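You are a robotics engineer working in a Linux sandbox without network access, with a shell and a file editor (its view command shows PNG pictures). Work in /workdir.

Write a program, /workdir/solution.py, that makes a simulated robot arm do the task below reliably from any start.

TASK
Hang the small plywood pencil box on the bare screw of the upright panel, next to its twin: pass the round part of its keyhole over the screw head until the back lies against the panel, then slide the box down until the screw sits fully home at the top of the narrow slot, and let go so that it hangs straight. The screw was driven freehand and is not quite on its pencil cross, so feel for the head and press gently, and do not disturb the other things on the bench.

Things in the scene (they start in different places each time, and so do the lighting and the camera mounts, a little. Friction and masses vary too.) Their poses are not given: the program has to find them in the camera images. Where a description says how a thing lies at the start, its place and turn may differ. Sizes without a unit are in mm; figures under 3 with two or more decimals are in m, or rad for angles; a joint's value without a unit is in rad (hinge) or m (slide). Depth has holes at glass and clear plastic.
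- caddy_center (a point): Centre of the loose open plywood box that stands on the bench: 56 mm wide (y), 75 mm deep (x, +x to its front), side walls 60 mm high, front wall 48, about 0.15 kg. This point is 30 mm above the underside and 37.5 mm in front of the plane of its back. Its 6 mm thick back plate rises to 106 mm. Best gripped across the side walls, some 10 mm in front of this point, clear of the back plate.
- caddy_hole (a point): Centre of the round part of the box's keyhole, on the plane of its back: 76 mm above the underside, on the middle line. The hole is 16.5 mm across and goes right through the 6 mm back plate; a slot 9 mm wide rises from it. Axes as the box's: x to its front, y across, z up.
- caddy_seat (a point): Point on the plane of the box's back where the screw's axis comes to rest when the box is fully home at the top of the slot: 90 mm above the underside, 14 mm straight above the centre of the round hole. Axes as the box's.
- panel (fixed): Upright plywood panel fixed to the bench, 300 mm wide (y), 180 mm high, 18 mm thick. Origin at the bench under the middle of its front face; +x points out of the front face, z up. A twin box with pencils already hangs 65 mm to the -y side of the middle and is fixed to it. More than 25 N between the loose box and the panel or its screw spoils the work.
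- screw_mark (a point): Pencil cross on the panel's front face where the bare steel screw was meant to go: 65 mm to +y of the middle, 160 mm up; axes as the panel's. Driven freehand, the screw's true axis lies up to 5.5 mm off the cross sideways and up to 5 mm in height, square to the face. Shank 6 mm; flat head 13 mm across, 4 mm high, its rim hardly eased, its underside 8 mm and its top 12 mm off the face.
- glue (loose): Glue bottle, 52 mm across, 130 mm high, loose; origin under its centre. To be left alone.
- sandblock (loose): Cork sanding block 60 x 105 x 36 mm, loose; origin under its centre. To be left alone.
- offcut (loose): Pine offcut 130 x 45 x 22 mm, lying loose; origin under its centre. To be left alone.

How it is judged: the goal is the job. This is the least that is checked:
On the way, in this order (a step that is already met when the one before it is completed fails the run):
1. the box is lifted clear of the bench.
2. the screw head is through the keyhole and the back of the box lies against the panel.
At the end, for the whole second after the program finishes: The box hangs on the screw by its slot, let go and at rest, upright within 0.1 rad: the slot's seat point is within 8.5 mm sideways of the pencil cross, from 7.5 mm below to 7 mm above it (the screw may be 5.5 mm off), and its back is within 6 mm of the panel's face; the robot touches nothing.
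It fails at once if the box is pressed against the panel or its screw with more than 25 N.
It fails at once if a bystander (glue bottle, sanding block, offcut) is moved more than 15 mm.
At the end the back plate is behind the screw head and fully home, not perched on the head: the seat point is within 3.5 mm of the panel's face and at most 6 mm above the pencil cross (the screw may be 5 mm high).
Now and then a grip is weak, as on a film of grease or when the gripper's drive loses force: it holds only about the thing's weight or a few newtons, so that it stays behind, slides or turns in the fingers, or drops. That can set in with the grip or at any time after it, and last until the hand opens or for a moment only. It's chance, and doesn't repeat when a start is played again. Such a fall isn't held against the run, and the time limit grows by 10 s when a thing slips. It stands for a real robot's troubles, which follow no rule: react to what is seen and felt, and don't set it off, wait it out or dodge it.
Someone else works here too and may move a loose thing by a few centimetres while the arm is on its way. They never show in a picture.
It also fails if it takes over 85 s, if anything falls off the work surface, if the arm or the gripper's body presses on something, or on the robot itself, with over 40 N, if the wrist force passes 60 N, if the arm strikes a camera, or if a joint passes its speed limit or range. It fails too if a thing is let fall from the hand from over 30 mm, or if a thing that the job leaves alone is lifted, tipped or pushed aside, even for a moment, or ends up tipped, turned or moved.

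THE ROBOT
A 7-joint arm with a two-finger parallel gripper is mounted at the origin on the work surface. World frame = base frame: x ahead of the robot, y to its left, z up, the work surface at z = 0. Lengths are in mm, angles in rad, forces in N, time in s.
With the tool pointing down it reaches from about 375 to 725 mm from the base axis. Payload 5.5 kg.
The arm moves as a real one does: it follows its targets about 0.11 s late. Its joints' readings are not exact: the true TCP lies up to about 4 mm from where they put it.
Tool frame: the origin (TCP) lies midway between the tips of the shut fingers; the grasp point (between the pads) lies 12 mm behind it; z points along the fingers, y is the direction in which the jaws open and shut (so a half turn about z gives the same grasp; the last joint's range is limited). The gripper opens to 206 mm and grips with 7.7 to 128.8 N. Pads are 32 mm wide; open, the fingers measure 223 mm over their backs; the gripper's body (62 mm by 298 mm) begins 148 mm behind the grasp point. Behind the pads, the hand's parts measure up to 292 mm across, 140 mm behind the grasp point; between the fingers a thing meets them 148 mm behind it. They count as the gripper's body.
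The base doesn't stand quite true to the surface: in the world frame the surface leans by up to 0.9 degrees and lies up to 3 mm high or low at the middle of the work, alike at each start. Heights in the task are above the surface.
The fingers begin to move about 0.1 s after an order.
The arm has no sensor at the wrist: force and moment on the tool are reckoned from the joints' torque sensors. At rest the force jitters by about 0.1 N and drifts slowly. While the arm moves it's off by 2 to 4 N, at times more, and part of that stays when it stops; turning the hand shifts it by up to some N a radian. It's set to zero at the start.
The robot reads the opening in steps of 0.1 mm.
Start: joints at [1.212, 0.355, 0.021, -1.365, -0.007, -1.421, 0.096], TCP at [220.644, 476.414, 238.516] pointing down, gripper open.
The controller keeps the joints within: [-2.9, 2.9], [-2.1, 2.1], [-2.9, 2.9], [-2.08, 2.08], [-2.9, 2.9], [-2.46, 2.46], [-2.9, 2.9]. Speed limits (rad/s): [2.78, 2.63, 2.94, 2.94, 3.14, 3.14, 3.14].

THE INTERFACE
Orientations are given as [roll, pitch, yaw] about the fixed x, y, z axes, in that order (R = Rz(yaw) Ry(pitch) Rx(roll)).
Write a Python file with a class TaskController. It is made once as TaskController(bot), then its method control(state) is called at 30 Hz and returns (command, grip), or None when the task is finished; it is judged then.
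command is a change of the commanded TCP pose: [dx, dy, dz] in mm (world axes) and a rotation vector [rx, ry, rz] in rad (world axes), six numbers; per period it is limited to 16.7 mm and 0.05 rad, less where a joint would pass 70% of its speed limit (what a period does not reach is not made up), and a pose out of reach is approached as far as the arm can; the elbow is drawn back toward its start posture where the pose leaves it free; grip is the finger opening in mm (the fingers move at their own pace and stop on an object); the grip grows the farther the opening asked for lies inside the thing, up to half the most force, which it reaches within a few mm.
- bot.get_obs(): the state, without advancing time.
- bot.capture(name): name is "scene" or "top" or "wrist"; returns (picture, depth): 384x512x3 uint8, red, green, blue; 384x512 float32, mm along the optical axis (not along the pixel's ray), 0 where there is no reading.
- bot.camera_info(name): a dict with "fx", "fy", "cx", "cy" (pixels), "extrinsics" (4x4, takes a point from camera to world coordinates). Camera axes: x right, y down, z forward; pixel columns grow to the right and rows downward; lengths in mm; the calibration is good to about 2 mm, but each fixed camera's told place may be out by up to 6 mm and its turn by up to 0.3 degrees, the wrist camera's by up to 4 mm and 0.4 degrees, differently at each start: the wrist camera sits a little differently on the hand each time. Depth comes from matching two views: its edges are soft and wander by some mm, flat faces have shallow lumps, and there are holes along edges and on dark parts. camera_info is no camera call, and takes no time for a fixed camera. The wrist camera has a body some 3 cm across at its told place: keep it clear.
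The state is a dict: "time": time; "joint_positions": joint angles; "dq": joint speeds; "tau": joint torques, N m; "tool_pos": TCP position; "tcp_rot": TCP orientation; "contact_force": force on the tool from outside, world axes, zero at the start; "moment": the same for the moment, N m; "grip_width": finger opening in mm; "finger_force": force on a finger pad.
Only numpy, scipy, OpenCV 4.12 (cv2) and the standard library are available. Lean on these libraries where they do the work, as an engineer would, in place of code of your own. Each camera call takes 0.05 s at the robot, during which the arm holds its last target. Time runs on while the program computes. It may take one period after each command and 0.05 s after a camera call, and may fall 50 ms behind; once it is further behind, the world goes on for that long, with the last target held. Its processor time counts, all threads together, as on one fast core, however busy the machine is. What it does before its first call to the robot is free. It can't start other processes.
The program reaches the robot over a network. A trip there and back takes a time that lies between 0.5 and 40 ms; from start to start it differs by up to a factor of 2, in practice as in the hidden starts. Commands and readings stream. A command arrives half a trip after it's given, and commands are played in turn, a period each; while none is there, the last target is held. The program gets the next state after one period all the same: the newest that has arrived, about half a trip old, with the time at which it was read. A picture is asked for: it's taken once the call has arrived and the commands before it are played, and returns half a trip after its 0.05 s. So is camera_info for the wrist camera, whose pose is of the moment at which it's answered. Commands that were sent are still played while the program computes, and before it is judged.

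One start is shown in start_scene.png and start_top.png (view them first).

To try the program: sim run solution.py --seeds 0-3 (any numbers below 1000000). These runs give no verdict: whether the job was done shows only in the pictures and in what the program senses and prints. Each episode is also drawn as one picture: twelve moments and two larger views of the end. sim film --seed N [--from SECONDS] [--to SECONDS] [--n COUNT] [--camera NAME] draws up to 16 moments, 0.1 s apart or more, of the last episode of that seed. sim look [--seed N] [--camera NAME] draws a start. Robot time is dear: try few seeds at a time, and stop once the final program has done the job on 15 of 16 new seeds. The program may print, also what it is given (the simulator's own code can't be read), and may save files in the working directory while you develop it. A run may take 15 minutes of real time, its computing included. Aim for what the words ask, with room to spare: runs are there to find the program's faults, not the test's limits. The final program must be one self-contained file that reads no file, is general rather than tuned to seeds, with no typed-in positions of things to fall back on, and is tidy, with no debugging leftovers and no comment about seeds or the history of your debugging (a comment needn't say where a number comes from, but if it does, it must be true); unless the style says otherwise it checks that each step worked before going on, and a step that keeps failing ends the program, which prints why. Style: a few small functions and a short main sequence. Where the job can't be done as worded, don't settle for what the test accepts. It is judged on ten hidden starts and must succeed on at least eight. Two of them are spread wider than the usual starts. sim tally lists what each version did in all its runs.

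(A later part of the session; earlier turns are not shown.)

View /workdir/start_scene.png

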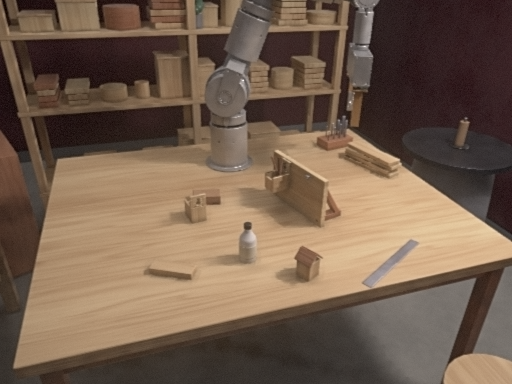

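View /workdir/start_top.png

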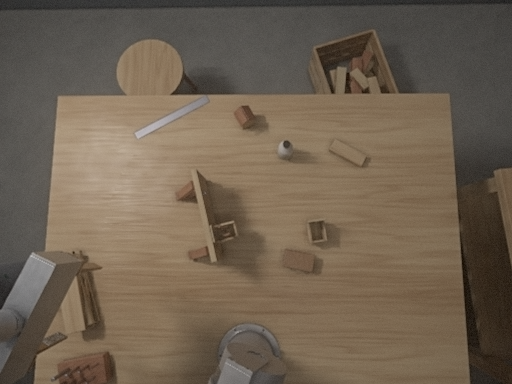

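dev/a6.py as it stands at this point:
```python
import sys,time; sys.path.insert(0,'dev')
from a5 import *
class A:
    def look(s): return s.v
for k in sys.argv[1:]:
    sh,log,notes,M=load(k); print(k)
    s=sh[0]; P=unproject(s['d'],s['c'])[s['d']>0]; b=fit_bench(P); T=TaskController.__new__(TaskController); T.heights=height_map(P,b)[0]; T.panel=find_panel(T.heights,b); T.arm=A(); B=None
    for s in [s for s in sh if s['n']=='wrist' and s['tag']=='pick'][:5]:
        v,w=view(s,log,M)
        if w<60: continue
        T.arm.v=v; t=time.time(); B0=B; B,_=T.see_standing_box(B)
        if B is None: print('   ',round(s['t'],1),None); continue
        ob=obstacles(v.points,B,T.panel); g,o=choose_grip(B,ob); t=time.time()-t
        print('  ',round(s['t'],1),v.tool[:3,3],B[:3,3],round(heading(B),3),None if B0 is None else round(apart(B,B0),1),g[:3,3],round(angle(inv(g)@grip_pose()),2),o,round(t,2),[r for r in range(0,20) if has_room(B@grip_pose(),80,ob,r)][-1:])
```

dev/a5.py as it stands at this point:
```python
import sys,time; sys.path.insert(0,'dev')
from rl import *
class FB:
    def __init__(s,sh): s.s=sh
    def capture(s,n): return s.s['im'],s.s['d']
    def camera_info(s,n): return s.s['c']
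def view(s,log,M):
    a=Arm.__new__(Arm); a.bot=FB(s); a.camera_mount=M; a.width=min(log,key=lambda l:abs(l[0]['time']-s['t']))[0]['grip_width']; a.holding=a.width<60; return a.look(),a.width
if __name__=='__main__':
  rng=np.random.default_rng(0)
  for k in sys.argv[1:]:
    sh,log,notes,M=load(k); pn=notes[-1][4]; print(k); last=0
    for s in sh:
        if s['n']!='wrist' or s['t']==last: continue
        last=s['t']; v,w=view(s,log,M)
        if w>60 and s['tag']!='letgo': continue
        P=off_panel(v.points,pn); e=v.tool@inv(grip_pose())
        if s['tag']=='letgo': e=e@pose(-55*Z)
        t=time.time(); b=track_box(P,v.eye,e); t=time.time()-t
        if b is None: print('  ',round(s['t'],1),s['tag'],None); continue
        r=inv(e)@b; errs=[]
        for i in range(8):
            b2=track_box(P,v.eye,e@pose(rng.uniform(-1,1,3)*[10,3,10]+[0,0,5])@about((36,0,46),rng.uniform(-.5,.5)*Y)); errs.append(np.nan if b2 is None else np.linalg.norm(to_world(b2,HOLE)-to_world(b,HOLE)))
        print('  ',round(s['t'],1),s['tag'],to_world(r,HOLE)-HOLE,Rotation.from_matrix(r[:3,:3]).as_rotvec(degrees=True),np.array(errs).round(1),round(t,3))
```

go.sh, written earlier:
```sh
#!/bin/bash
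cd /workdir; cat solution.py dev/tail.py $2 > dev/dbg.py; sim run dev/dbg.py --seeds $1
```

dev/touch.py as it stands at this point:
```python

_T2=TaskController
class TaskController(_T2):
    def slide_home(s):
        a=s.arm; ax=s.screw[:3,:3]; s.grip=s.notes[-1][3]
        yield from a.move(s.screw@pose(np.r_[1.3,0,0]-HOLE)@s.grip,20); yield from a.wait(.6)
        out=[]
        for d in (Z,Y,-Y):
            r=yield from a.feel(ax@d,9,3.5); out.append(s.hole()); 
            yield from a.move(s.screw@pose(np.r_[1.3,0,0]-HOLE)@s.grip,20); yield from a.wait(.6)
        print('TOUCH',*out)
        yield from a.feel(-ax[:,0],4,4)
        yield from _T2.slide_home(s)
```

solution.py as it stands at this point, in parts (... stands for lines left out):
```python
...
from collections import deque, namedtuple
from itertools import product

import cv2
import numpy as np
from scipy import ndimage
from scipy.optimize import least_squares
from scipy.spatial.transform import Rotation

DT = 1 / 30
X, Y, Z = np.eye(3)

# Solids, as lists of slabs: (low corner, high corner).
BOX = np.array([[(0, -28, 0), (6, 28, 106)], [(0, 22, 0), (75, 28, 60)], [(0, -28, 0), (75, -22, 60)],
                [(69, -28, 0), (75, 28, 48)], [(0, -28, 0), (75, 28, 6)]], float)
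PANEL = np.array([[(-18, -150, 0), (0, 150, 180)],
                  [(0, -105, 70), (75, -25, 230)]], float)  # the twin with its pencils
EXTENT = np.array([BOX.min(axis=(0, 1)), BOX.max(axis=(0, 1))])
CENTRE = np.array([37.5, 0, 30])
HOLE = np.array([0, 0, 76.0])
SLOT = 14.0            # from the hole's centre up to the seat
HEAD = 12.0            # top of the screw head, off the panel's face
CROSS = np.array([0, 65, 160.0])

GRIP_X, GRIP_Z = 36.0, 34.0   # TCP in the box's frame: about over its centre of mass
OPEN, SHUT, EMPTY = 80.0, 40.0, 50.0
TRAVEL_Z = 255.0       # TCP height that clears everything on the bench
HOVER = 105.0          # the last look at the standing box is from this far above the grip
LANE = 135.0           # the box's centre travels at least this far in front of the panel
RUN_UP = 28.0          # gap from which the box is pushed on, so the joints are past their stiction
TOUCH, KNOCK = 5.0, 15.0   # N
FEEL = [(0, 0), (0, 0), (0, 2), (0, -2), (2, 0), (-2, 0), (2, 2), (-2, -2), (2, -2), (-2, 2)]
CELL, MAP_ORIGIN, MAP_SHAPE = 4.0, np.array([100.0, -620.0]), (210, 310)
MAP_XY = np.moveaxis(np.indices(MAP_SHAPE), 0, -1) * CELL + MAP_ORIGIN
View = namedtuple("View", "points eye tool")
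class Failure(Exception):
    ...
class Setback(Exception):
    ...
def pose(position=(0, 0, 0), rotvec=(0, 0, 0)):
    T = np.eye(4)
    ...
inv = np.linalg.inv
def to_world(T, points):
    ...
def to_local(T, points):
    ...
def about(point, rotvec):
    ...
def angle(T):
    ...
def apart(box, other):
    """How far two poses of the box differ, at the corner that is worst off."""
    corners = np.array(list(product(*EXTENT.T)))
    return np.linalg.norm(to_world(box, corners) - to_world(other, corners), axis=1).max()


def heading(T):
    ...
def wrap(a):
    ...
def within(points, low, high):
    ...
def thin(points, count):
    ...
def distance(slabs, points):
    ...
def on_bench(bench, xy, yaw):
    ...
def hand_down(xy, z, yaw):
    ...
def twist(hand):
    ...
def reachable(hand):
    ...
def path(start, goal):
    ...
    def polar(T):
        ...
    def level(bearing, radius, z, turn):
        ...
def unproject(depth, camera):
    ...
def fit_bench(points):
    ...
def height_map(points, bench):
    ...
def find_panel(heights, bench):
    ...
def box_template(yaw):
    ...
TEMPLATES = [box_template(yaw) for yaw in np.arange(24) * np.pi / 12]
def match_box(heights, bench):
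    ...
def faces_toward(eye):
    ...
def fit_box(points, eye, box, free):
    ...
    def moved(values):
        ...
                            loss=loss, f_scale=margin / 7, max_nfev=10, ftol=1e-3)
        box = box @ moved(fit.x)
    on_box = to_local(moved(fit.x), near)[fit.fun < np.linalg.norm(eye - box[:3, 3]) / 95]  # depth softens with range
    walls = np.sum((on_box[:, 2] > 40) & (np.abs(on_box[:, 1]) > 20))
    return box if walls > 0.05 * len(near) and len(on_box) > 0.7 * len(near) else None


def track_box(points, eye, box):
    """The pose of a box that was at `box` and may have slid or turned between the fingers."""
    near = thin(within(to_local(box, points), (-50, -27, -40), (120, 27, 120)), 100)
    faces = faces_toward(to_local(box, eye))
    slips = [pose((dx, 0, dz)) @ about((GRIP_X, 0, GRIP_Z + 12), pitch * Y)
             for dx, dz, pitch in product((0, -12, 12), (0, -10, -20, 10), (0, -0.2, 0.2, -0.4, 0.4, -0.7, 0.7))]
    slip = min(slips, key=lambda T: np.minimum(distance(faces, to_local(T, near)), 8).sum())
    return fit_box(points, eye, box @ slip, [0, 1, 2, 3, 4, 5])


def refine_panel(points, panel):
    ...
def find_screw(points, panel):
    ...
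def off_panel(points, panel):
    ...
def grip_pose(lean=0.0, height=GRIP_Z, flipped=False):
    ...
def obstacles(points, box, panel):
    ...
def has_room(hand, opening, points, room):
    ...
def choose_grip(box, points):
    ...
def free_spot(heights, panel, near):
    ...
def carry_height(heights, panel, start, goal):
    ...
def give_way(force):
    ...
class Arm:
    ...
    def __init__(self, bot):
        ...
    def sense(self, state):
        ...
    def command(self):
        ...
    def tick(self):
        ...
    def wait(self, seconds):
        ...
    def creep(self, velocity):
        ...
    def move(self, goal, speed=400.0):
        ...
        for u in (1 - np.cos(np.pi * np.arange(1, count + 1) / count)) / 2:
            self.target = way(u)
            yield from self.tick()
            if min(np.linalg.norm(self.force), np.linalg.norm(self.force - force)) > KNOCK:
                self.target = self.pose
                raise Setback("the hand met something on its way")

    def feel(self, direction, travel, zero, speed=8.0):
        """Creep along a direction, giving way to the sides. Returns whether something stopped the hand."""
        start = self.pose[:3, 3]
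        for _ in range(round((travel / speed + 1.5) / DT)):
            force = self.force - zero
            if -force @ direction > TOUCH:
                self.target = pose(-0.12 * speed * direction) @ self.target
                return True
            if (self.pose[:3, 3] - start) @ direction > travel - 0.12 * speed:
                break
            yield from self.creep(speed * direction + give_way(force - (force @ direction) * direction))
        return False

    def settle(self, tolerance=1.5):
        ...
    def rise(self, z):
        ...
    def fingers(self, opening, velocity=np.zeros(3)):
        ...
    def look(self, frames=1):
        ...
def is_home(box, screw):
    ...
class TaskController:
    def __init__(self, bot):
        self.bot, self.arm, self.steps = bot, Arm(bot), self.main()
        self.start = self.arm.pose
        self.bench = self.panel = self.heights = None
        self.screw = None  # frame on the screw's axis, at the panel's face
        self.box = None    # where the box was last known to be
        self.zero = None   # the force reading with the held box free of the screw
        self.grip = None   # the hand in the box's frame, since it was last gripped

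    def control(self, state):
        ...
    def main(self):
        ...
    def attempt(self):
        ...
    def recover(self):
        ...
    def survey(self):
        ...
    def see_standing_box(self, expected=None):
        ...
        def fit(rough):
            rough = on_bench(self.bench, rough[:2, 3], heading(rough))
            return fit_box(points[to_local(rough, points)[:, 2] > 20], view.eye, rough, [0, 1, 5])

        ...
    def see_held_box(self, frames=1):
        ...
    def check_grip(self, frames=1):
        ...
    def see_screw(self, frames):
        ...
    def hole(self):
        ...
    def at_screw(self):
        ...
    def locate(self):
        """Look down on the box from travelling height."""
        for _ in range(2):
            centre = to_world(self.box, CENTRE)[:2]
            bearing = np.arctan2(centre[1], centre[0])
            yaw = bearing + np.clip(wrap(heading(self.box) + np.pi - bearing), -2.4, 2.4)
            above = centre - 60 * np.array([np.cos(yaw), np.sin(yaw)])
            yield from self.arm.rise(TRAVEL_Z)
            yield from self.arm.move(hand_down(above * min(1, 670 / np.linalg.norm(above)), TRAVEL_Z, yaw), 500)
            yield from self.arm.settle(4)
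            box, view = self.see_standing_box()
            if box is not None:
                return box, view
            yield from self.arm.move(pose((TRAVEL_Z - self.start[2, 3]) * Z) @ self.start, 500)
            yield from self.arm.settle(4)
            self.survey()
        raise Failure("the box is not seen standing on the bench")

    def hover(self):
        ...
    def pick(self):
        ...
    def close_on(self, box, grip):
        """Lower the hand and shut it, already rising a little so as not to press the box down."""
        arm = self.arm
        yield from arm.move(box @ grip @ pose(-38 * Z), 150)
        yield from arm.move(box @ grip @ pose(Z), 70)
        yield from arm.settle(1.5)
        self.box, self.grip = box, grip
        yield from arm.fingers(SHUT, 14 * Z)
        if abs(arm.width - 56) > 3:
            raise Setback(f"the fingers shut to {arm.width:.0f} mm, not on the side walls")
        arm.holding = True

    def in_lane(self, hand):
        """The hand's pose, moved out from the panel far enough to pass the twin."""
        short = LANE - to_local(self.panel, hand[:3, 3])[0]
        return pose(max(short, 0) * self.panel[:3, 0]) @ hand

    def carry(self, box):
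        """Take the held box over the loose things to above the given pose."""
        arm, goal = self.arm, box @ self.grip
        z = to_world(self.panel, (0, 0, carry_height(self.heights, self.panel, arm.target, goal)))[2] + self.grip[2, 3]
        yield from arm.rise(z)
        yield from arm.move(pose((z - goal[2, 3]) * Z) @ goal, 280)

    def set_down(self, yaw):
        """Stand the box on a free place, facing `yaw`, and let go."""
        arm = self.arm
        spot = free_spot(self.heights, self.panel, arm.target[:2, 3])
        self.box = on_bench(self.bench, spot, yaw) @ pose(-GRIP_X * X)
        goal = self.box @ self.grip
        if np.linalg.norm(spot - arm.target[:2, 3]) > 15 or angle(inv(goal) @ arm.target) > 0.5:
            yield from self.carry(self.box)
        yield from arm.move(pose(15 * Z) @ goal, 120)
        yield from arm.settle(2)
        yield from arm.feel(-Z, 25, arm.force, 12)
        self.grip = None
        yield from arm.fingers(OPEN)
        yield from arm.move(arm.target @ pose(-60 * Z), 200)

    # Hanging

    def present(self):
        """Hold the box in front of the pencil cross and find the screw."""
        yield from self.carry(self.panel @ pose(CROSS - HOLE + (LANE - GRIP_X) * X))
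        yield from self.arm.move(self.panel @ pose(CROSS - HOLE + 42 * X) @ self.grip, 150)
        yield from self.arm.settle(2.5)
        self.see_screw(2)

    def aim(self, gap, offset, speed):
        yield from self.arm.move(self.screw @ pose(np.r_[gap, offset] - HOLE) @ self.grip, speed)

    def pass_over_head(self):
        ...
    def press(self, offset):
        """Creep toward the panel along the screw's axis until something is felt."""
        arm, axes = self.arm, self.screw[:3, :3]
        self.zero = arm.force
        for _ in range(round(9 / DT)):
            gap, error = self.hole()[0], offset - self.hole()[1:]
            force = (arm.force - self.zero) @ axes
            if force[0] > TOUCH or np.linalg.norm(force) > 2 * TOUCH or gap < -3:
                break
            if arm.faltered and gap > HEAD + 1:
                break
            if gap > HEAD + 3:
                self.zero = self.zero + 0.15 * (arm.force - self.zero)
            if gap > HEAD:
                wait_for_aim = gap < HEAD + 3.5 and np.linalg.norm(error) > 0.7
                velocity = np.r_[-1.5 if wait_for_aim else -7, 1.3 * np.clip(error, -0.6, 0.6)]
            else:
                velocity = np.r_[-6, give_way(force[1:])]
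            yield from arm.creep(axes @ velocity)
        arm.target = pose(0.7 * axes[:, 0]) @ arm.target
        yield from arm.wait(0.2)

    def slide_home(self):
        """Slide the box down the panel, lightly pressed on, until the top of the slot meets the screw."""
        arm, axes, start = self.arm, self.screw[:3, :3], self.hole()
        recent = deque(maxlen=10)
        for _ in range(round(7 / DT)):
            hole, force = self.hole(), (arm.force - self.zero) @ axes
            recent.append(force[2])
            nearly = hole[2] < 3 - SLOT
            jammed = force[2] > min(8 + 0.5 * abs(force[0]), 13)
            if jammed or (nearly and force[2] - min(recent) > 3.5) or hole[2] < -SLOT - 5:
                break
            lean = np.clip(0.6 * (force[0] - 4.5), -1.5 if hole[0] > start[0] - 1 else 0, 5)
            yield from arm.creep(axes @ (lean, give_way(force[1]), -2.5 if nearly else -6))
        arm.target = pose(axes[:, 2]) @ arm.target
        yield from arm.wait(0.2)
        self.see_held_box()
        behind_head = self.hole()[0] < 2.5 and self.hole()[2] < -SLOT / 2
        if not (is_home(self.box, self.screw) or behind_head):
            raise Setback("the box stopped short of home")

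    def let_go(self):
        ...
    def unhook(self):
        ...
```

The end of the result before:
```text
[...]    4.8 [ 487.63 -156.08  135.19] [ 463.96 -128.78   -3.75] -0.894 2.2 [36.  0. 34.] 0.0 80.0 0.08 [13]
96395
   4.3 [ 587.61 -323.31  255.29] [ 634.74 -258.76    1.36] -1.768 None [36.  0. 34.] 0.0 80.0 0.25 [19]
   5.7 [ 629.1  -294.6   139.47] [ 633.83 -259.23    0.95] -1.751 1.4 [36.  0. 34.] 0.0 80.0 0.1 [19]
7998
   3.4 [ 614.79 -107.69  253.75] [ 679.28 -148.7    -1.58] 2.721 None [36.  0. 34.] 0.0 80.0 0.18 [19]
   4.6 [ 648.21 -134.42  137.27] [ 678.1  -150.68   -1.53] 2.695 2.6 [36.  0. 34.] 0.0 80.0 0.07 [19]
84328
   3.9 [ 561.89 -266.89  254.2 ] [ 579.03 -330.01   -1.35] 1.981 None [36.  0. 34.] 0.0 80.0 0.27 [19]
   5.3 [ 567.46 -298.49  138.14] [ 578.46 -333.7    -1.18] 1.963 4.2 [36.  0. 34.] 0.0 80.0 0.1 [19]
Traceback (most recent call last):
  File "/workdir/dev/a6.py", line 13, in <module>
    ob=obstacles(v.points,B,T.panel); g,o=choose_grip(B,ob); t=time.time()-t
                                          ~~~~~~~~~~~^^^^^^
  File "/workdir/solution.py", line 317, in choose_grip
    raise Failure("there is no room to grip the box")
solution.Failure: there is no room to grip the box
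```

```bash
cd /workdir; python3 - <<'E'
s=open('solution.py').read()
def rep(a,b):
    global s
    assert s.count(a)==1,(a,s.count(a)); s=s.replace(a,b)
rep('''            return fit_box(points[to_local(rough, points)[:, 2] > 20], view.eye, rough, [0, 1, 5])
''','''            box = fit_box(points[to_local(rough, points)[:, 2] > 20], view.eye, rough, [0, 1, 5])
            return box if box is not None and is_open(box, view.points) else None
''')
rep('''def track_box''','''def is_open(box, points):
    """Whether the view down into the box is clear, as it is not for a solid thing or a fallen box."""
    inside = within(to_local(box, points), (14, -15, -10), (61, 15, 200))
    return np.sum(inside[:, 2] > 25) < 20 + 0.2 * len(inside)


def track_box''')
open('solution.py','w').write(s)
E
OMP_NUM_THREADS=1 python3 dev/a6.py 83916 11207 84328 87793 88339 76865 | cut -c1-130; dev/go.sh 11,13,15,18,19,20 2>&1 | grep -v drawn
```

```text
83916
   3.5 [ 390.43 -167.47  255.44] [ 430.66 -228.52   -4.23] 2.023 None [36.  0. 34.] 0.0 80.0 0.22 [19]
   4.8 [ 418.71 -195.52  135.87] [ 429.45 -229.26   -3.29] 2.013 1.7 [36.  0. 34.] 0.0 80.0 0.08 [13]
    6.5 None
   7.6 [ 401.75 -163.08  145.58] [ 431.63 -227.68   -1.81] 2.018 None [36.  0. 34.] 0.0 80.0 0.2 [14]
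   8.8 [ 419.32 -197.77  148.43] [ 429.7  -229.24   -3.47] 2.024 3.4 [36.  0. 34.] 0.0 80.0 0.08 [17]
11207
   3.6 [ 543.63 -217.72  255.85] [ 558.96 -171.39    1.33] -2.037 None [36.  0. 34.] 0.0 80.0 0.21 [19]
   10.1 [ 528.25 -241.36  254.61] [ 559.29 -170.4     1.5 ] -2.031 1.2 [36.  0. 34.] 0.0 80.0 0.06 [19]
   11.6 [ 557.14 -176.41  136.33] [ 530.12 -235.21    0.63] -2.081 72.5 [36.  0. 34.] 0.0 80.0 0.25 [19]
   12.9 [ 514.69 -265.15  139.62] [ 528.27 -233.44    0.98] -2.061 2.8 [36.  0. 34.] 0.0 80.0 0.07 [19]
   14.2 [ 544.09 -205.28  140.64] [ 529.44 -234.96    0.88] -2.053 2.6 [36.  0. 34.] 0.0 80.0 0.06 [19]
84328
   3.9 [ 561.89 -266.89  254.2 ] [ 579.03 -330.01   -1.35] 1.981 None [36.  0. 34.] 0.0 80.0 0.28 [19]
   5.3 [ 567.46 -298.49  138.14] [ 578.46 -333.7    -1.18] 1.963 4.2 [36.  0. 34.] 0.0 80.0 0.11 [19]
seed 11: ran (27.17 s, 1.37 s of it while the program computed)
  peaks (forces smoothed over 0.04 s; joint_speed as a share of its limit): {'wrist_N': 11.89, 'joint_speed': 0.28}
  printed:
    [0.0] key 83916
    [8.3] picked True [ 426.36 -230.81   43.97] 2.0 grip [36.62 -3.03 33.17] ff 64
    [9.4]   ff 14.9 carry [ 416.66 -193.23  121.72]
    [9.4]   ff 64.6 carry [ 416.18 -191.95  121.25]
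    [19.8] press: screw [ 67.54 163.85] entry [12.19 -0.24 -0.01] end [-0.08 -0.33 -0.17]
    [23.9]   home? [-0.02  0.88 -1.02] 0.005
    [23.9] slid: felt [ -0.09   0.95 -15.23] F [3.26 0.29 4.87]
    [25.6]   home? [ 1.45  0.62 -0.74] 0.024
    [25.6] The box hangs on the screw.
seed 13: ran (25.75 s, 1.44 s of it while the program computed)
  peaks (forces smoothed over 0.04 s; joint_speed as a share of its limit): {'wrist_N': 8.99, 'joint_speed': 0.3}; upsets: ['caddy was moved 32 mm at 2.9 s']
  printed:
    [0.0] key 11207
    [8.3]   shift 4.6 pick [33.07 -3.51 33.23] 0.0
    [8.3] picked True [ 563.69 -176.28   49.39] -2.06 grip [33.01 -3.67 33.3 ] ff 64
    [18.2] press: screw [ 59.72 164.45] entry [12.17  0.01  0.02] end [ 0.12 -0.01 -0.05]
    [22.4]   home? [ 0.52 -0.02 -0.68] 0.019
    [22.4] slid: felt [  0.16   0.59 -15.31] F [4.15 0.47 7.8 ]
    [24.2]   home? [ 1.41  0.92 -0.5 ] 0.027
    [24.2] The box hangs on the screw.
seed 15: ran (27.37 s, 1.32 s of it while the program computed)
  peaks (forces smoothed over 0.04 s; joint_speed as a share of its limit): {'wrist_N': 10.28, 'joint_speed': 0.28}
  printed:
    [0.0] key 84328
    [8.7]   shift 3.9 pick [38.78  2.38 31.98] 0.01
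    [8.7] picked True [ 581.16 -334.63   46.7 ] 1.95 grip [38.68  2.39 32.03] ff 64
    [19.8] press: screw [ 61.63 156.76] entry [12.21  0.01  0.03] end [ 0.48 -0.05 -0.08]
    [24.0]   home? [ 0.53  1.14 -1.44] 0.01
    [24.0] slid: felt [  0.45   1.31 -15.72] F [3.59 1.06 6.33]
    [25.8]   home? [ 1.55  0.89 -1.35] 0.022
    [25.8] The box hangs on the screw.
seed 18: ran (47.05 s, 1.78 s of it while the program computed)
  peaks (forces smoothed over 0.04 s; joint_speed as a share of its limit): {'wrist_N': 53.38, 'joint_speed': 0.42}; upsets: ['caddy was moved 35 mm at 7.5 s']
  printed:
    [0.0] key 97546
    [13.4] picked False [ 496.72 -168.36    2.7 ] -0.45 grip [36.  0. 34.] ff 64
    [20.2] set down [ 551.05 -160.7     2.1 ]
    [29.8] picked True [ 554.84 -170.43   48.79] -1.78 grip [34.5  -2.05 34.56] ff 64
    [39.7] press: screw [ 70.6  160.82] entry [12.21  0.    0.02] end [-0.28 -0.05 -0.05]
    [43.7]   home? [ 0.11  0.53 -0.74] 0.009
    [43.7] slid: felt [ -0.26   0.47 -15.41] F [ 4.53 -0.81  4.89]
    [45.5]   home? [ 2.15  1.11 -0.13] 0.039
    [45.5] The box hangs on the screw.
seed 19: ran (25.84 s, 1.19 s of it while the program computed)
  peaks (forces smoothed over 0.04 s; joint_speed as a share of its limit): {'wrist_N': 9.12, 'joint_speed': 0.5}
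  printed:
    [0.0] key 10429
    [8.2] picked True [509.85 -91.66  47.19] -0.58 grip [34.85  0.56 33.31] ff 64
    [18.1] press: screw [ 56.62 162.14] entry [12.18  0.13 -0.01] end [ 0.36 -0.02 -0.11]
    [22.5]   home? [ 0.29 -1.01 -1.71] 0.013
    [22.5] slid: felt [  0.4   -1.65 -15.82] F [ 4.9  -0.23  8.17]
    [24.2]   home? [ 2.15 -1.43 -1.43] 0.028
    [24.2] The box hangs on the screw.
seed 20: ran (24.92 s, 1.12 s of it while the program computed)
  peaks (forces smoothed over 0.04 s; joint_speed as a share of its limit): {'wrist_N': 6.83, 'joint_speed': 0.3}; upsets: ['caddy was moved 26 mm at 2.3 s']
  printed:
    [0.0] key 9291
    [7.7] picked True [450.89 -42.9   47.14] -3.07 grip [35.8  -1.63 33.23] ff 64
    [17.6] press: screw [ 59.68 155.83] entry [12.14 -0.37  0.01] end [ 0.28 -0.44 -0.01]
    [21.7]   home? [ 0.96 -0.76 -1.28] 0.009
    [21.7] slid: felt [  0.3   -0.38 -15.71] F [4.17 1.05 6.39]
    [23.4]   home? [ 3.   -1.3  -0.79] 0.042
    [23.4] The box hangs on the screw.
6 run
Traceback (most recent call last):
  File "/workdir/dev/a6.py", line 13, in <module>
    ob=obstacles(v.points,B,T.panel); g,o=choose_grip(B,ob); t=time.time()-t
                                          ~~~~~~~~~~~^^^^^^
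  File "/workdir/solution.py", line 323, in choose_grip
    raise Failure("there is no room to grip the box")
solution.Failure: there is no room to grip the box
```

```bash
cd /workdir; python3 -c "
import sys; sys.path.insert(0,'dev')
from a5 import *
sh,log,notes,M=load(97546); f=np.array([np.linalg.norm(l[0]['contact_force']) for l in log]); t=log[f.argmax()][0]['time']; print(t,f.max()); trace(97546,t-3,t+1.5)
print([ (s['tag'],round(s['t'],1)) for s in sh])
for l in log[100:800:20]: print(round(l[0]['time'],1),l[0]['tool_pos'],l[1][:3,3],l[0]['joint_positions'],round(twist(l[1]),2),l[0]['contact_force'])
"
```

View /workdir/p.png

```text
19.2917 57.76783428040461
[('', 0.0), ('pick', 3.8), ('pick', 8.7), ('pick', 10.2), ('pick', 25.2), ('pick', 26.5), ('pick', 29.8), ('pick', 29.8), ('carry', 33.1), ('carry', 33.1), ('carry', 34.4), ('carry', 34.4), ('carry', 34.4), ('press', 39.7), ('slide', 43.7), ('letgo', 45.5), ('letgo', 45.5)]
3.6 [ 539.36 -254.54  258.33] [ 538.33 -258.14  255.  ] [-0.39  0.51  0.05 -1.07 -0.02 -1.56 -2.36] 2.47 [-0.3  -2.81  0.21]
4.5 [ 539.06 -257.52  255.22] [ 538.33 -258.14  255.  ] [-0.4   0.51  0.06 -1.07 -0.03 -1.56 -2.3 ] 2.32 [-0.92 -1.62  0.65]
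5.2 [ 536.56 -260.57  254.27] [ 538.33 -258.14  255.  ] [-0.36  0.53 -0.02 -1.05  0.01 -1.56 -1.79] 1.69 [ 0.31 -2.32  0.01]
5.9 [ 536.44 -260.54  254.12] [ 538.33 -258.14  255.  ] [-0.31  0.56 -0.13 -1.02  0.06 -1.56 -0.99] 0.84 [-0.27  0.6  -0.28]
6.5 [ 536.34 -260.59  254.02] [ 538.33 -258.14  255.  ] [-0.28  0.58 -0.19 -1.    0.1  -1.57 -0.28] 0.18 [2.86 0.71 0.82]
7.2 [ 538.44 -256.31  252.69] [ 534.77 -250.51  239.9 ] [-0.28  0.58 -0.18 -1.01  0.09 -1.57  0.  ] 0.01 [1.39 0.13 2.49]
7.9 [ 501.88 -203.79  139.83] [ 509.38 -203.07  141.83] [-0.19  0.53 -0.18 -1.41  0.09 -1.24  0.06] -0.05 [ 1.45  0.58 -0.72]
8.6 [ 510.25 -202.83  142.66] [ 509.38 -203.07  141.83] [-0.21  0.51 -0.14 -1.41  0.07 -1.23  0.08] -0.05 [2.8  1.22 1.28]
9.6 [ 533.31 -185.22  142.  ] [ 530.4  -185.39  140.94] [-0.2   0.53 -0.09 -1.38  0.05 -1.24  0.13] -0.09 [ 1.96 -0.27 -0.04]
10.4 [ 530.41 -184.93  141.35] [ 530.38 -185.34  137.64] [-0.22  0.52 -0.06 -1.39  0.03 -1.24  0.14] -0.09 [2.44 0.63 0.79]
11.1 [ 527.34 -185.93   77.37] [ 530.   -184.48   73.68] [-0.22  0.58 -0.06 -1.49  0.03 -1.09  0.17] -0.11 [ 3.02 -0.47 -0.16]
11.7 [ 529.29 -183.67   45.6 ] [ 529.57 -184.25   38.42] [-0.23  0.61 -0.04 -1.53  0.03 -1.02  0.17] -0.12 [ 2.46 -0.06  1.32]
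12.4 [ 529.45 -183.3    34.62] [ 529.53 -184.23   35.21] [-0.23  0.62 -0.03 -1.54  0.03 -0.99  0.18] -0.12 [1.92 0.02 0.67]
13.1 [ 527.09 -183.13   46.15] [ 529.53 -184.23   63.28] [-0.24  0.6  -0.03 -1.54  0.02 -1.02  0.18] -0.12 [ 2.52 -0.12 -3.48]
13.7 [ 525.79 -182.77  110.23] [ 529.53 -184.23  147.39] [-0.25  0.53 -0.01 -1.46  0.01 -1.17  0.19] -0.12 [ 1.57 -0.03 -4.85]
14.4 [ 530.7  -185.08  190.83] [ 531.39 -185.7   188.76] [-0.26  0.47  0.01 -1.33 -0.   -1.36  0.26] -0.28 [ 3.97 -0.38 -2.29]
15.1 [ 536.52 -193.61  190.41] [ 540.28 -192.84  188.76] [-0.2   0.52 -0.1  -1.27  0.05 -1.37  0.92] -1.06 [ 1.73 -0.28 -1.26]
15.7 [ 542.58 -198.46  190.35] [ 544.41 -196.22  187.75] [-0.18  0.55 -0.15 -1.22  0.08 -1.39  1.43] -1.42 [ 1.82 -0.56 -0.73]
16.4 [ 544.4  -195.71  153.83] [ 544.41 -196.22  137.37] [-0.2   0.56 -0.11 -1.29  0.07 -1.3   1.45] -1.42 [ 2.36 -1.92 -1.23]
17.1 [ 544.36 -195.79   79.12] [ 544.41 -196.22   66.51] [-0.21  0.62 -0.09 -1.41  0.06 -1.13  1.46] -1.42 [ 3.52 -1.72  0.22]
17.7 [ 544.55 -195.89   50.71] [ 544.41 -196.22   50.15] [-0.23  0.64 -0.07 -1.45  0.05 -1.06  1.47] -1.42 [ 3.82 -1.49 -0.07]
18.4 [ 544.94 -195.95   44.96] [ 544.41 -196.22   42.15] [-0.24  0.64 -0.05 -1.47  0.03 -1.04  1.48] -1.42 [ 3.73 -1.98 -0.01]
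19.1 [ 544.63 -195.87   36.34] [ 544.41 -196.22   34.15] [-0.25  0.65 -0.03 -1.48  0.03 -1.02  1.48] -1.42 [ 4.12 -1.05  0.03]
19.7 [ 543.86 -195.75   33.4 ] [ 544.48 -196.26   40.12] [-0.25  0.65 -0.02 -1.49  0.02 -1.02  1.49] -1.42 [ 4.05 -1.89  1.52]
20.4 [ 543.05 -195.61   98.16] [ 545.14 -196.61  119.36] [-0.26  0.58 -0.   -1.41  0.   -1.17  1.5 ] -1.42 [ 4.78 -2.26 -2.53]
21.1 [ 545.98 -196.46  233.36] [ 545.14 -196.61  251.32] [-0.29  0.49  0.05 -1.17 -0.02 -1.49  1.52] -1.42 [ 4.32 -2.14 -0.78]
21.7 [ 545.06 -197.92  255.36] [ 544.62 -199.84  255.  ] [-0.32  0.48  0.08 -1.13 -0.04 -1.55  1.43] -1.25 [ 3.96 -1.05  0.42]
22.4 [ 540.53 -206.81  255.47] [ 542.69 -210.89  255.  ] [-0.38  0.46  0.17 -1.15 -0.08 -1.55  0.95] -0.65 [ 3.77  0.42 -0.09]
23.1 [ 537.22 -221.79  255.48] [ 539.56 -226.59  255.  ] [-0.47  0.44  0.27 -1.19 -0.12 -1.54  0.17] 0.2 [ 3.34  1.51 -0.63]
23.7 [ 533.78 -238.    255.49] [ 535.98 -242.27  255.  ] [-0.56  0.42  0.36 -1.21 -0.15 -1.54 -0.68] 1.05 [1.34 1.45 0.03]
24.4 [ 532.49 -250.74  255.79] [ 533.19 -253.29  255.  ] [-0.61  0.42  0.4  -1.21 -0.16 -1.54 -1.34] 1.65 [ 0.69  0.51 -0.11]
25.1 [ 530.78 -259.    257.05] [ 532.33 -256.51  255.  ] [-0.6   0.43  0.38 -1.2  -0.16 -1.54 -1.62] 1.82 [ 1.56 -0.87  0.48]
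26.0 [ 541.93 -219.54  178.06] [ 546.59 -206.06  147.49] [-0.49  0.47  0.29 -1.35 -0.13 -1.35 -1.58] 1.74 [ 0.28 -0.92  0.93]
26.8 [ 547.88 -202.87  141.69] [ 547.14 -203.29  133.06] [-0.42  0.5   0.23 -1.4  -0.11 -1.26 -1.56] 1.73 [-2.21 -0.84  0.81]
27.5 [ 545.16 -203.61   73.93] [ 546.17 -204.39   72.69] [-0.38  0.57  0.16 -1.49 -0.1  -1.11 -1.56] 1.72 [ 0.58 -1.01 -1.  ]
```

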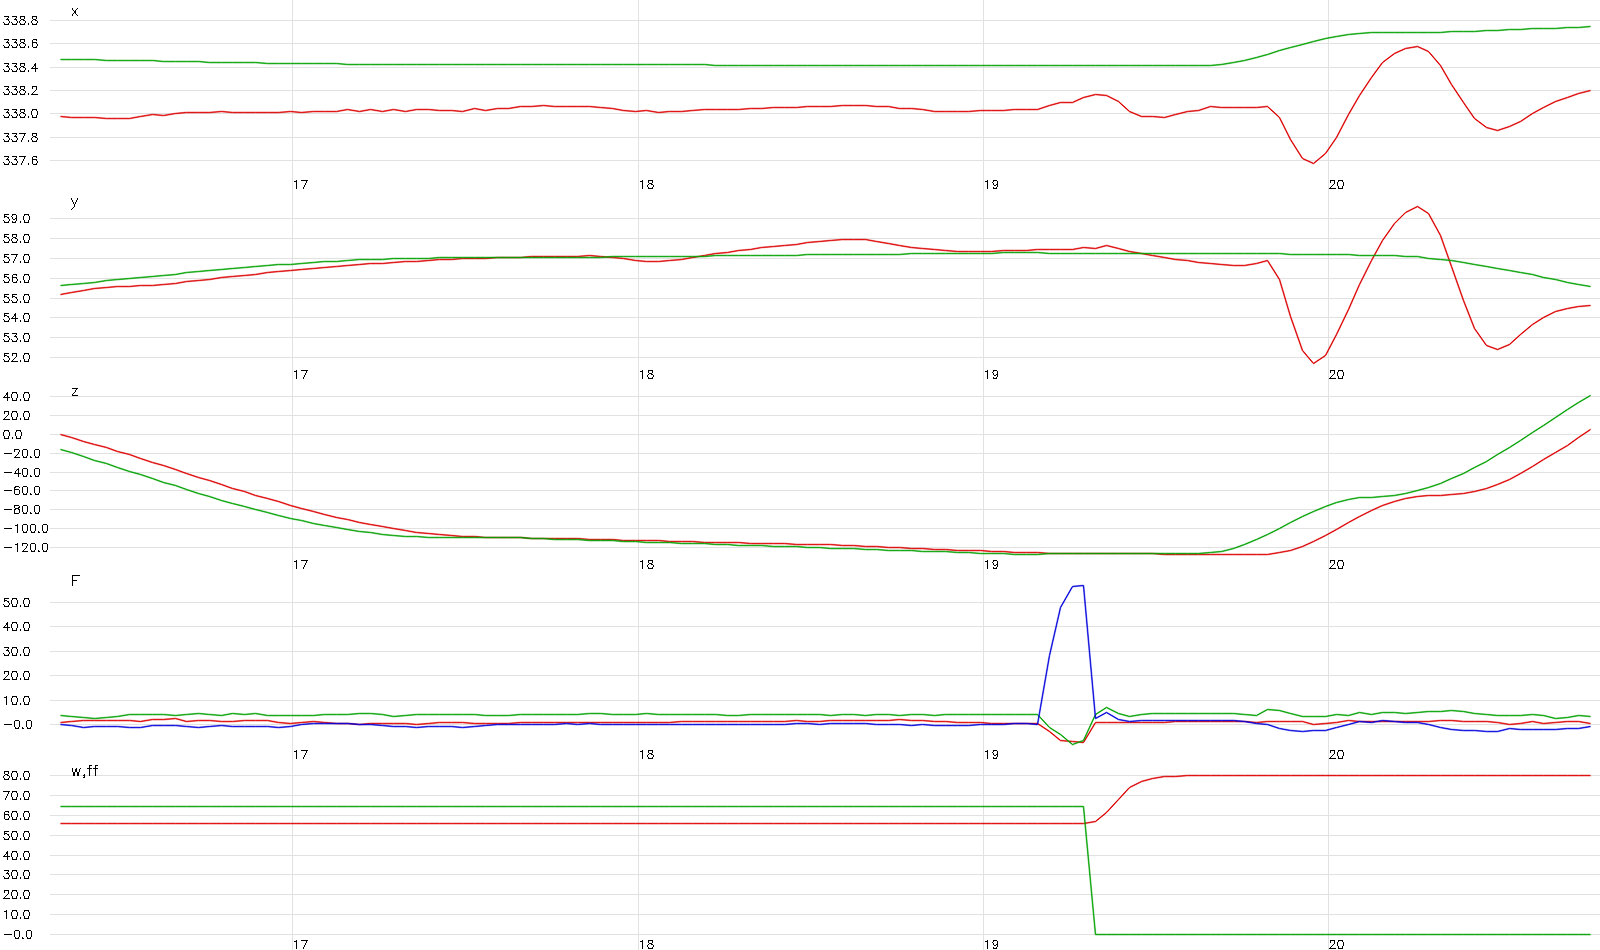

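```bash
cd /workdir; python3 - <<'E'
s=open('solution.py').read()
def rep(a,b):
    global s
    assert s.count(a)==1,(a,s.count(a)); s=s.replace(a,b)
a=s.index("def is_open"); b=s.index("def track_box")
s=s[:a]+'''def shows_rim(box, points):
    """Whether the top edges of the back plate and of the side walls are seen where this pose puts them."""
    cloud = KDTree(within(to_local(box, points), EXTENT[0] - 10, EXTENT[1] + 10))
    plate = [(3, y, 104) for y in range(-20, 21, 5)]
    walls = [(x, y, 58) for x in range(15, 70, 6) for y in (-25, 25)]
    return all(np.mean(cloud.query(edge)[0] < 7) > 0.6 for edge in (plate, walls))


'''+s[b:]
rep("is_open(box, view.points)","shows_rim(box, points)")
rep("from scipy.spatial.transform","from scipy.spatial import KDTree\nfrom scipy.spatial.transform")
rep('''    corners = np.array(list(product(*EXTENT.T)))
    return np.linalg.norm(to_world(box, corners) - to_world(other, corners), axis=1).max()''','''    return np.linalg.norm(to_world(box, CORNERS) - to_world(other, CORNERS), axis=1).max()''')
rep("CENTRE = np.array","CORNERS = np.array([corner for slab in BOX for corner in product(*slab.T)])\nCENTRE = np.array")
rep("zero, speed=8.0):","zero, speed=5.0):")
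rep("-2.5 if nearly else -6)","-2.5 if nearly else -3.5)")
rep("round(7 / DT)","round(9 / DT)")
rep("np.r_[-6, give_way","np.r_[-5.5, give_way")
rep("-1.5 if wait_for_aim else -7,","-1.5 if wait_for_aim else -6.5,")
rep('''            bearing = np.arctan2(centre[1], centre[0])
            yaw = bearing + np.clip(wrap(heading(self.box) + np.pi - bearing), -2.4, 2.4)
''','''            bearing = np.arctan2(centre[1], centre[0])
            turn = wrap(heading(self.box) + np.pi - bearing)
            yaw = bearing + (np.clip(turn, -2.4, 2.4) if abs(turn - 0.1) < MAX_TWIST else turn + np.pi)
''')
rep("< 2.68\n","< MAX_TWIST\n")
rep("OPEN, SHUT, EMPTY","MAX_TWIST = 2.68       # of the last joint's 2.9 rad; the elbow's swing takes up the rest\nOPEN, SHUT, EMPTY")
a=s.index("    def set_down"); b=s.index("    # Hanging")
s=s[:a]+'''    def set_down(self, yaw):
        """Stand the box on a free place, facing `yaw`, and let go."""
        arm = self.arm
        spot = free_spot(self.heights, self.panel, arm.target[:2, 3])
        place = on_bench(self.bench, spot, yaw) @ pose(-GRIP_X * X)
        above = pose(48 * Z) @ place @ self.taken
        if np.linalg.norm(spot - arm.target[:2, 3]) > 15 or angle(inv(above) @ arm.target) > 0.5:
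            yield from self.carry(place @ self.taken)
        yield from arm.move(above, 150)
        yield from arm.settle(2)
        view = arm.look()
        box = track_box(off_panel(view.points, self.panel), view.eye, view.tool @ inv(self.grip))
        if box is None:
            yield from arm.feel(-Z, 50, arm.force, 6)
        else:
            clearance = to_local(on_bench(fit_bench(view.points), spot, 0), to_world(box, CORNERS))[:, 2].min()
            yield from arm.move(pose((4.5 - clearance) * Z) @ arm.target, 60)
            yield from arm.feel(-Z, 9, arm.force, 3.5)
        self.box, self.grip = place, None
        yield from arm.fingers(OPEN)
        yield from arm.move(arm.target @ pose(-60 * Z), 120)

'''+s[b:]
rep('''    def carry(self, box):
        """Take the held box over the loose things to above the given pose."""
        arm, goal = self.arm, box @ self.grip
''','''    def carry(self, goal):
        """Take the held box over the loose things, until the hand is above the given pose."""
        arm = self.arm
''')
rep("(LANE - GRIP_X) * X))","(LANE - GRIP_X) * X) @ self.grip)")
rep("self.box, self.grip = box, grip\n","self.box, self.grip, self.taken = box, grip, grip\n")
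rep("        self.grip = None   # the hand in the box's frame, since it was last gripped\n","        self.taken = None  # the hand in the box's frame, as the box was gripped\n        self.grip = None   # the same, as last measured; None when the box is known to be on the bench\n")
open('solution.py','w').write(s)
open('dev/drop.py','w').write('''
_T2=TaskController
class TaskController(_T2):
    """Emulates weak grips by opening the fingers a little."""
    def control(s,st):
        r=_T2.control(s,st)
        if not hasattr(s,'ev'):
            s.ev=EV[s.key] if s.key in EV else EV[0]; s.t0=None; s.n=0; print('event',s.ev)
        if r is None: return r
        stage,delay,ticks,w=s.ev
        if s.t0 is None and s.w.stage==stage: s.t0=st['time']+delay
        if s.t0 is not None and st['time']>s.t0 and s.n<ticks:
            if s.n==0: print('EMULATED SLIP',st['tool_pos'])
            s.n+=1
            if s.arm.holding: return r[0],w
        return r
''')
E
OMP_NUM_THREADS=1 python3 dev/a6.py 83916 11207 87793 88339 76865 97546 10429 9291| cut -c1-130
cat dev/drop.py > dev/d1.py; echo "EV={13757:('carry',1.6,12,57),96395:('carry',2.2,12,56.3),7998:('press',.5,12,56.3),87793:('press',1.8,3,56),14793:('press',3.2,4,56),9291:('carry',1.5,3,56)}" >> dev/d1.py; dev/go.sh 10,12,14,16,17,20 dev/d1.py
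```

```text
83916
   3.5 [ 382.93 -154.59  255.43] [ 429.62 -229.13   -4.37] 2.008 None [36.  0. 34.] 0.0 80.0 0.19 [19]
   4.9 [ 417.97 -195.54  135.6 ] [ 429.08 -229.45   -3.23] 1.998 1.4 [36.  0. 34.] 0.0 80.0 0.07 [15]
11207
   3.7 [ 536.17 -230.76  255.84] [ 559.21 -172.83    1.39] -2.049 None [36.  0. 34.] 0.0 80.0 0.19 [19]
   5.1 [ 544.48 -202.87  139.59] [ 559.95 -171.66    0.83] -2.058 1.8 [36.  0. 34.] 0.0 80.0 0.07 [17]
87793
   4.8 [ 643.52 -167.56  254.  ] [ 621.64 -226.65   -2.55] 1.005 None [36.  0. 34.] 0.0 80.0 0.2 [19]
   6.1 [ 644.04 -196.92  136.06] [ 621.78 -229.67   -2.95] 1.018 3.4 [36.  0. 34.] 0.0 80.0 0.08 [16]
88339
   3.6 [ 458.62 -260.77  254.35] [ 518.85 -222.56   -5.25] -2.728 None [36.  0. 34.] 0.0 80.0 0.2 [19]
   11.8 [ 534.69 -212.18  255.56] [ 522.87 -212.14   -4.77] -2.703 11.7 [36.  0. 34.] 0.0 80.0 0.21 [19]
   16.8 [ 493.26 -228.43  136.07] [ 534.59 -233.36   -4.31] -2.721 24.3 [36.  0. 34.] 0.0 80.0 0.31 [14]
   18.3 [ 501.64 -247.84  144.35] [ 533.94 -231.81   -4.66] -2.722 1.8 [36.  0. 34.] 0.0 80.0 0.08 [19]
   19.2 [ 501.78 -246.12  134.53] [ 533.51 -231.62   -4.3 ] -2.703 1.3 [36.  0. 34.] 0.0 80.0 0.09 [12]
76865
   3.9 [ 522.56 -275.32  253.97] [ 594.32 -295.41   -3.51] 2.828 None [36.  0. 34.] 0.0 80.0 0.28 [19]
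   10.7 [ 523.45 -275.21  253.96] [ 594.41 -296.9    -3.18] 2.809 1.8 [36.  0. 34.] 0.0 80.0 0.13 [19]
97546
   3.8 [ 539.11 -257.46  256.17] [ 475.15 -187.17    3.3 ] -0.433 None [36.  0. 34.] 3.14 80.0 0.2 [19]
   8.7 [ 509.75 -202.71  142.34] [ 495.92 -169.62    2.45] -0.425 27.8 [36.  0. 34.] 3.14 80.0 0.27 [19]
   10.2 [ 530.53 -185.02  141.25] [ 496.72 -168.36    2.7 ] -0.45 1.7 [36.  0. 34.] 3.14 80.0 0.08 [19]
   25.2 [ 532.18 -256.65  255.48] [ 552.47 -167.01    2.43] -1.763 76.8 [36.  0. 34.] 0.0 80.0 0.25 [19]
   26.5 [ 547.3  -203.93  142.89] [ 552.78 -168.84    1.95] -1.78 2.3 [36.  0. 34.] 0.0 80.0 0.08 [19]
10429
   3.5 [ 580.31 -152.27  256.29] [506.1  -89.46  -1.53] -0.577 None [36.  0. 34.] 0.0 80.0 0.2 [19]
   4.9 [ 538.87 -110.36  137.45] [507.41 -90.95  -1.7 ] -0.579 2.1 [36.  0. 34.] 0.0 80.0 0.08 [15]
9291
   3.0 [380.47 -67.09 255.51] [449.71 -39.66  -1.49] -3.048 None [36.  0. 34.] 0.0 80.0 0.2 [19]
   4.2 [416.98 -43.39 138.48] [450.46 -42.42  -0.42] -3.074 3.3 [36.  0. 34.] 0.0 80.0 0.08 [19]
seed 10: ran (23.44 s, 1.42 s of it while the program computed)
  peaks (forces smoothed over 0.04 s; joint_speed as a share of its limit): {'wrist_N': 4.36, 'joint_speed': 0.47}
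  printed:
    [0.0] key 13757
    [0.0] event ('carry', 1.6, 12, 57)
    [8.4] picked True [ 465.4  -129.48   45.04] -0.91 grip [35.73  1.49 33.42] ff 64
    [10.0] EMULATED SLIP [598.59 -97.96 120.15]
    [10.1]   ff 0.2 carry [610.29 -90.24 120.04]
    [10.6] Setback: the box has left the fingers.
    [21.9] Stopped: the box is not seen standing on the bench.
seed 12: ran (15.37 s, 1.0 s of it while the program computed)
  peaks (forces smoothed over 0.04 s; joint_speed as a share of its limit): {'wrist_N': 5.32, 'joint_speed': 0.29}
  printed:
    [0.0] key 96395
    [0.0] event ('carry', 2.2, 12, 56.3)
    [9.0] picked True [ 635.19 -260.75   49.84] -1.74 grip [35.12 -0.32 33.66] ff 64
    [11.2] EMULATED SLIP [635.54 -70.26 184.63]
    [11.3]   ff 13.6 carry [629.76 -36.18 184.64]
    [11.8] Setback: the box has left the fingers.
    [13.6] Stopped: there is no room to grip the box.
seed 14: ran (54.34 s, 2.58 s of it while the program computed)
  peaks (forces smoothed over 0.04 s; joint_speed as a share of its limit): {'wrist_N': 9.13, 'joint_speed': 0.31}
  printed:
    [0.0] key 7998
    [0.0] event ('press', 0.5, 12, 56.3)
    [8.0] picked True [ 677.61 -153.32   46.31] 2.68 grip [36.23 -2.02 33.46] ff 64
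    [15.5] EMULATED SLIP [649.   215.21 116.22]
    [15.6]   ff 0.4 press [648.92 216.14 116.18]
    [15.8] press: screw [ 68.39 160.46] entry None end [22.    0.54  0.34]
    [15.8]   shift 44.1 press [ 8.    0.79 67.3 ] 0.14
    [15.8] The box stopped 51.0 mm off the panel; trying again.
    [16.3] Setback: the box has left the fingers.
    [23.1] picked False [635.95 224.16  -0.21] -1.31 grip [36.  0. 34.] ff 64
    [28.1] set down [645.84 170.53  -0.59]
    [35.2] picked True [649.91 171.03  46.49] -1.28 grip [34.8  -1.81 34.28] ff 64
    [45.6] press: screw [ 68.76 160.9 ] entry [12.23 -0.67 -0.53] end [0.05 0.44 0.48]
    [51.0]   home? [ 0.2   0.45 -1.09] 0.018
    [51.0] slid: felt [  0.13  -0.01 -15.56] F [ 4.59 -0.61  6.08]
    [52.7]   home? [ 2.   -0.64 -0.91] 0.033
    [52.7] The box hangs on the screw.
seed 16: ran (35.68 s, 1.43 s of it while the program computed)
  peaks (forces smoothed over 0.04 s; joint_speed as a share of its limit): {'wrist_N': 9.28, 'joint_speed': 0.38}; upsets: ['caddy was moved 20 mm at 4.3 s']
  printed:
    [0.0] key 87793
    [0.0] event ('press', 1.8, 3, 56)
    [9.6]   shift 3.2 pick [37.38 -1.04 31.26] 0.0
    [9.6] picked True [ 620.34 -230.02   45.71] 1.03 grip [37.47 -1.1  31.31] ff 64
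    [19.5] EMULATED SLIP [568.76   3.77 109.22]
    [19.7]   ff 10.7 press [568.81   5.09 109.21]
    [19.7]   ff 64.4 press [568.81   5.3  109.21]
    [19.9] press: screw [ 65.4  155.26] entry None end [12.86  0.27  0.03]
    [19.9] The box stopped 13.3 mm off the panel; trying again.
    [26.3] press: screw [ 65.52 155.47] entry [12.08  0.32  0.07] end [0.07 0.11 0.01]
    [32.3]   home? [ 0.87  0.27 -1.6 ] 0.012
    [32.3] slid: felt [  0.1    0.65 -16.19] F [ 4.31  1.14 11.99]
    [34.1]   home? [ 2.71  0.64 -1.73] 0.03
    [34.1] The box hangs on the screw.
seed 17: ran (28.58 s, 1.16 s of it while the program computed)
  peaks (forces smoothed over 0.04 s; joint_speed as a share of its limit): {'wrist_N': 7.18, 'joint_speed': 0.31}
  printed:
    [0.0] key 14793
    [0.0] event ('press', 3.2, 4, 56)
    [8.4] picked True [ 519.87 -253.75   50.04] -2.29 grip [34.79 -0.86 32.9 ] ff 64
    [17.5] EMULATED SLIP [654.72  57.88 115.44]
    [17.7]   ff 6.1 press [654.69  58.95 115.45]
    [17.8]   ff 64.4 press [654.69  59.32 115.45]
    [19.1] press: screw [ 63.07 158.95] entry [12.2   0.15  0.15] end [ 0.16 -0.04  0.09]
    [25.3]   home? [-0.08  0.49 -1.76] 0.014
    [25.3] slid: felt [  0.24   0.21 -15.77] F [ 4.19 -0.29  7.83]
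    [27.0]   home? [ 2.3   0.46 -1.06] 0.032
    [27.0] The box hangs on the screw.
seed 20: ran (27.12 s, 1.21 s of it while the program computed)
  peaks (forces smoothed over 0.04 s; joint_speed as a share of its limit): {'wrist_N': 6.79, 'joint_speed': 0.3}; upsets: ['caddy was moved 26 mm at 2.3 s']
  printed:
    [0.0] key 9291
    [0.0] event ('carry', 1.5, 3, 56)
    [7.7] picked True [450.65 -43.23  47.02] -3.07 grip [35.68 -1.46 33.19] ff 64
    [9.2] EMULATED SLIP [461.39 -16.13 116.19]
    [9.4]   ff 4.6 carry [486.15   1.91 116.29]
    [9.5]   ff 64.4 carry [490.38   5.24 116.31]
    [17.9] press: screw [ 59.42 155.91] entry [12.28 -0.33  0.01] end [ 0.22 -0.33 -0.02]
    [23.8]   home? [ 0.32  0.47 -1.69] 0.006
    [23.8] slid: felt [  0.23   0.87 -15.57] F [4.6  0.43 6.56]
    [25.5]   home? [ 2.52  0.26 -0.95] 0.035
    [25.5] The box hangs on the screw.
seed 10 drawn, picture: /workdir/pics/film_48_10.png
seed 12 drawn, picture: /workdir/pics/film_48_12.png
seed 14 drawn, picture: /workdir/pics/film_48_14.png
seed 16 drawn, picture: /workdir/pics/film_48_16.png
seed 17 drawn, picture: /workdir/pics/film_48_17.png
seed 20 drawn, picture: /workdir/pics/film_48_20.png
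6 run
```

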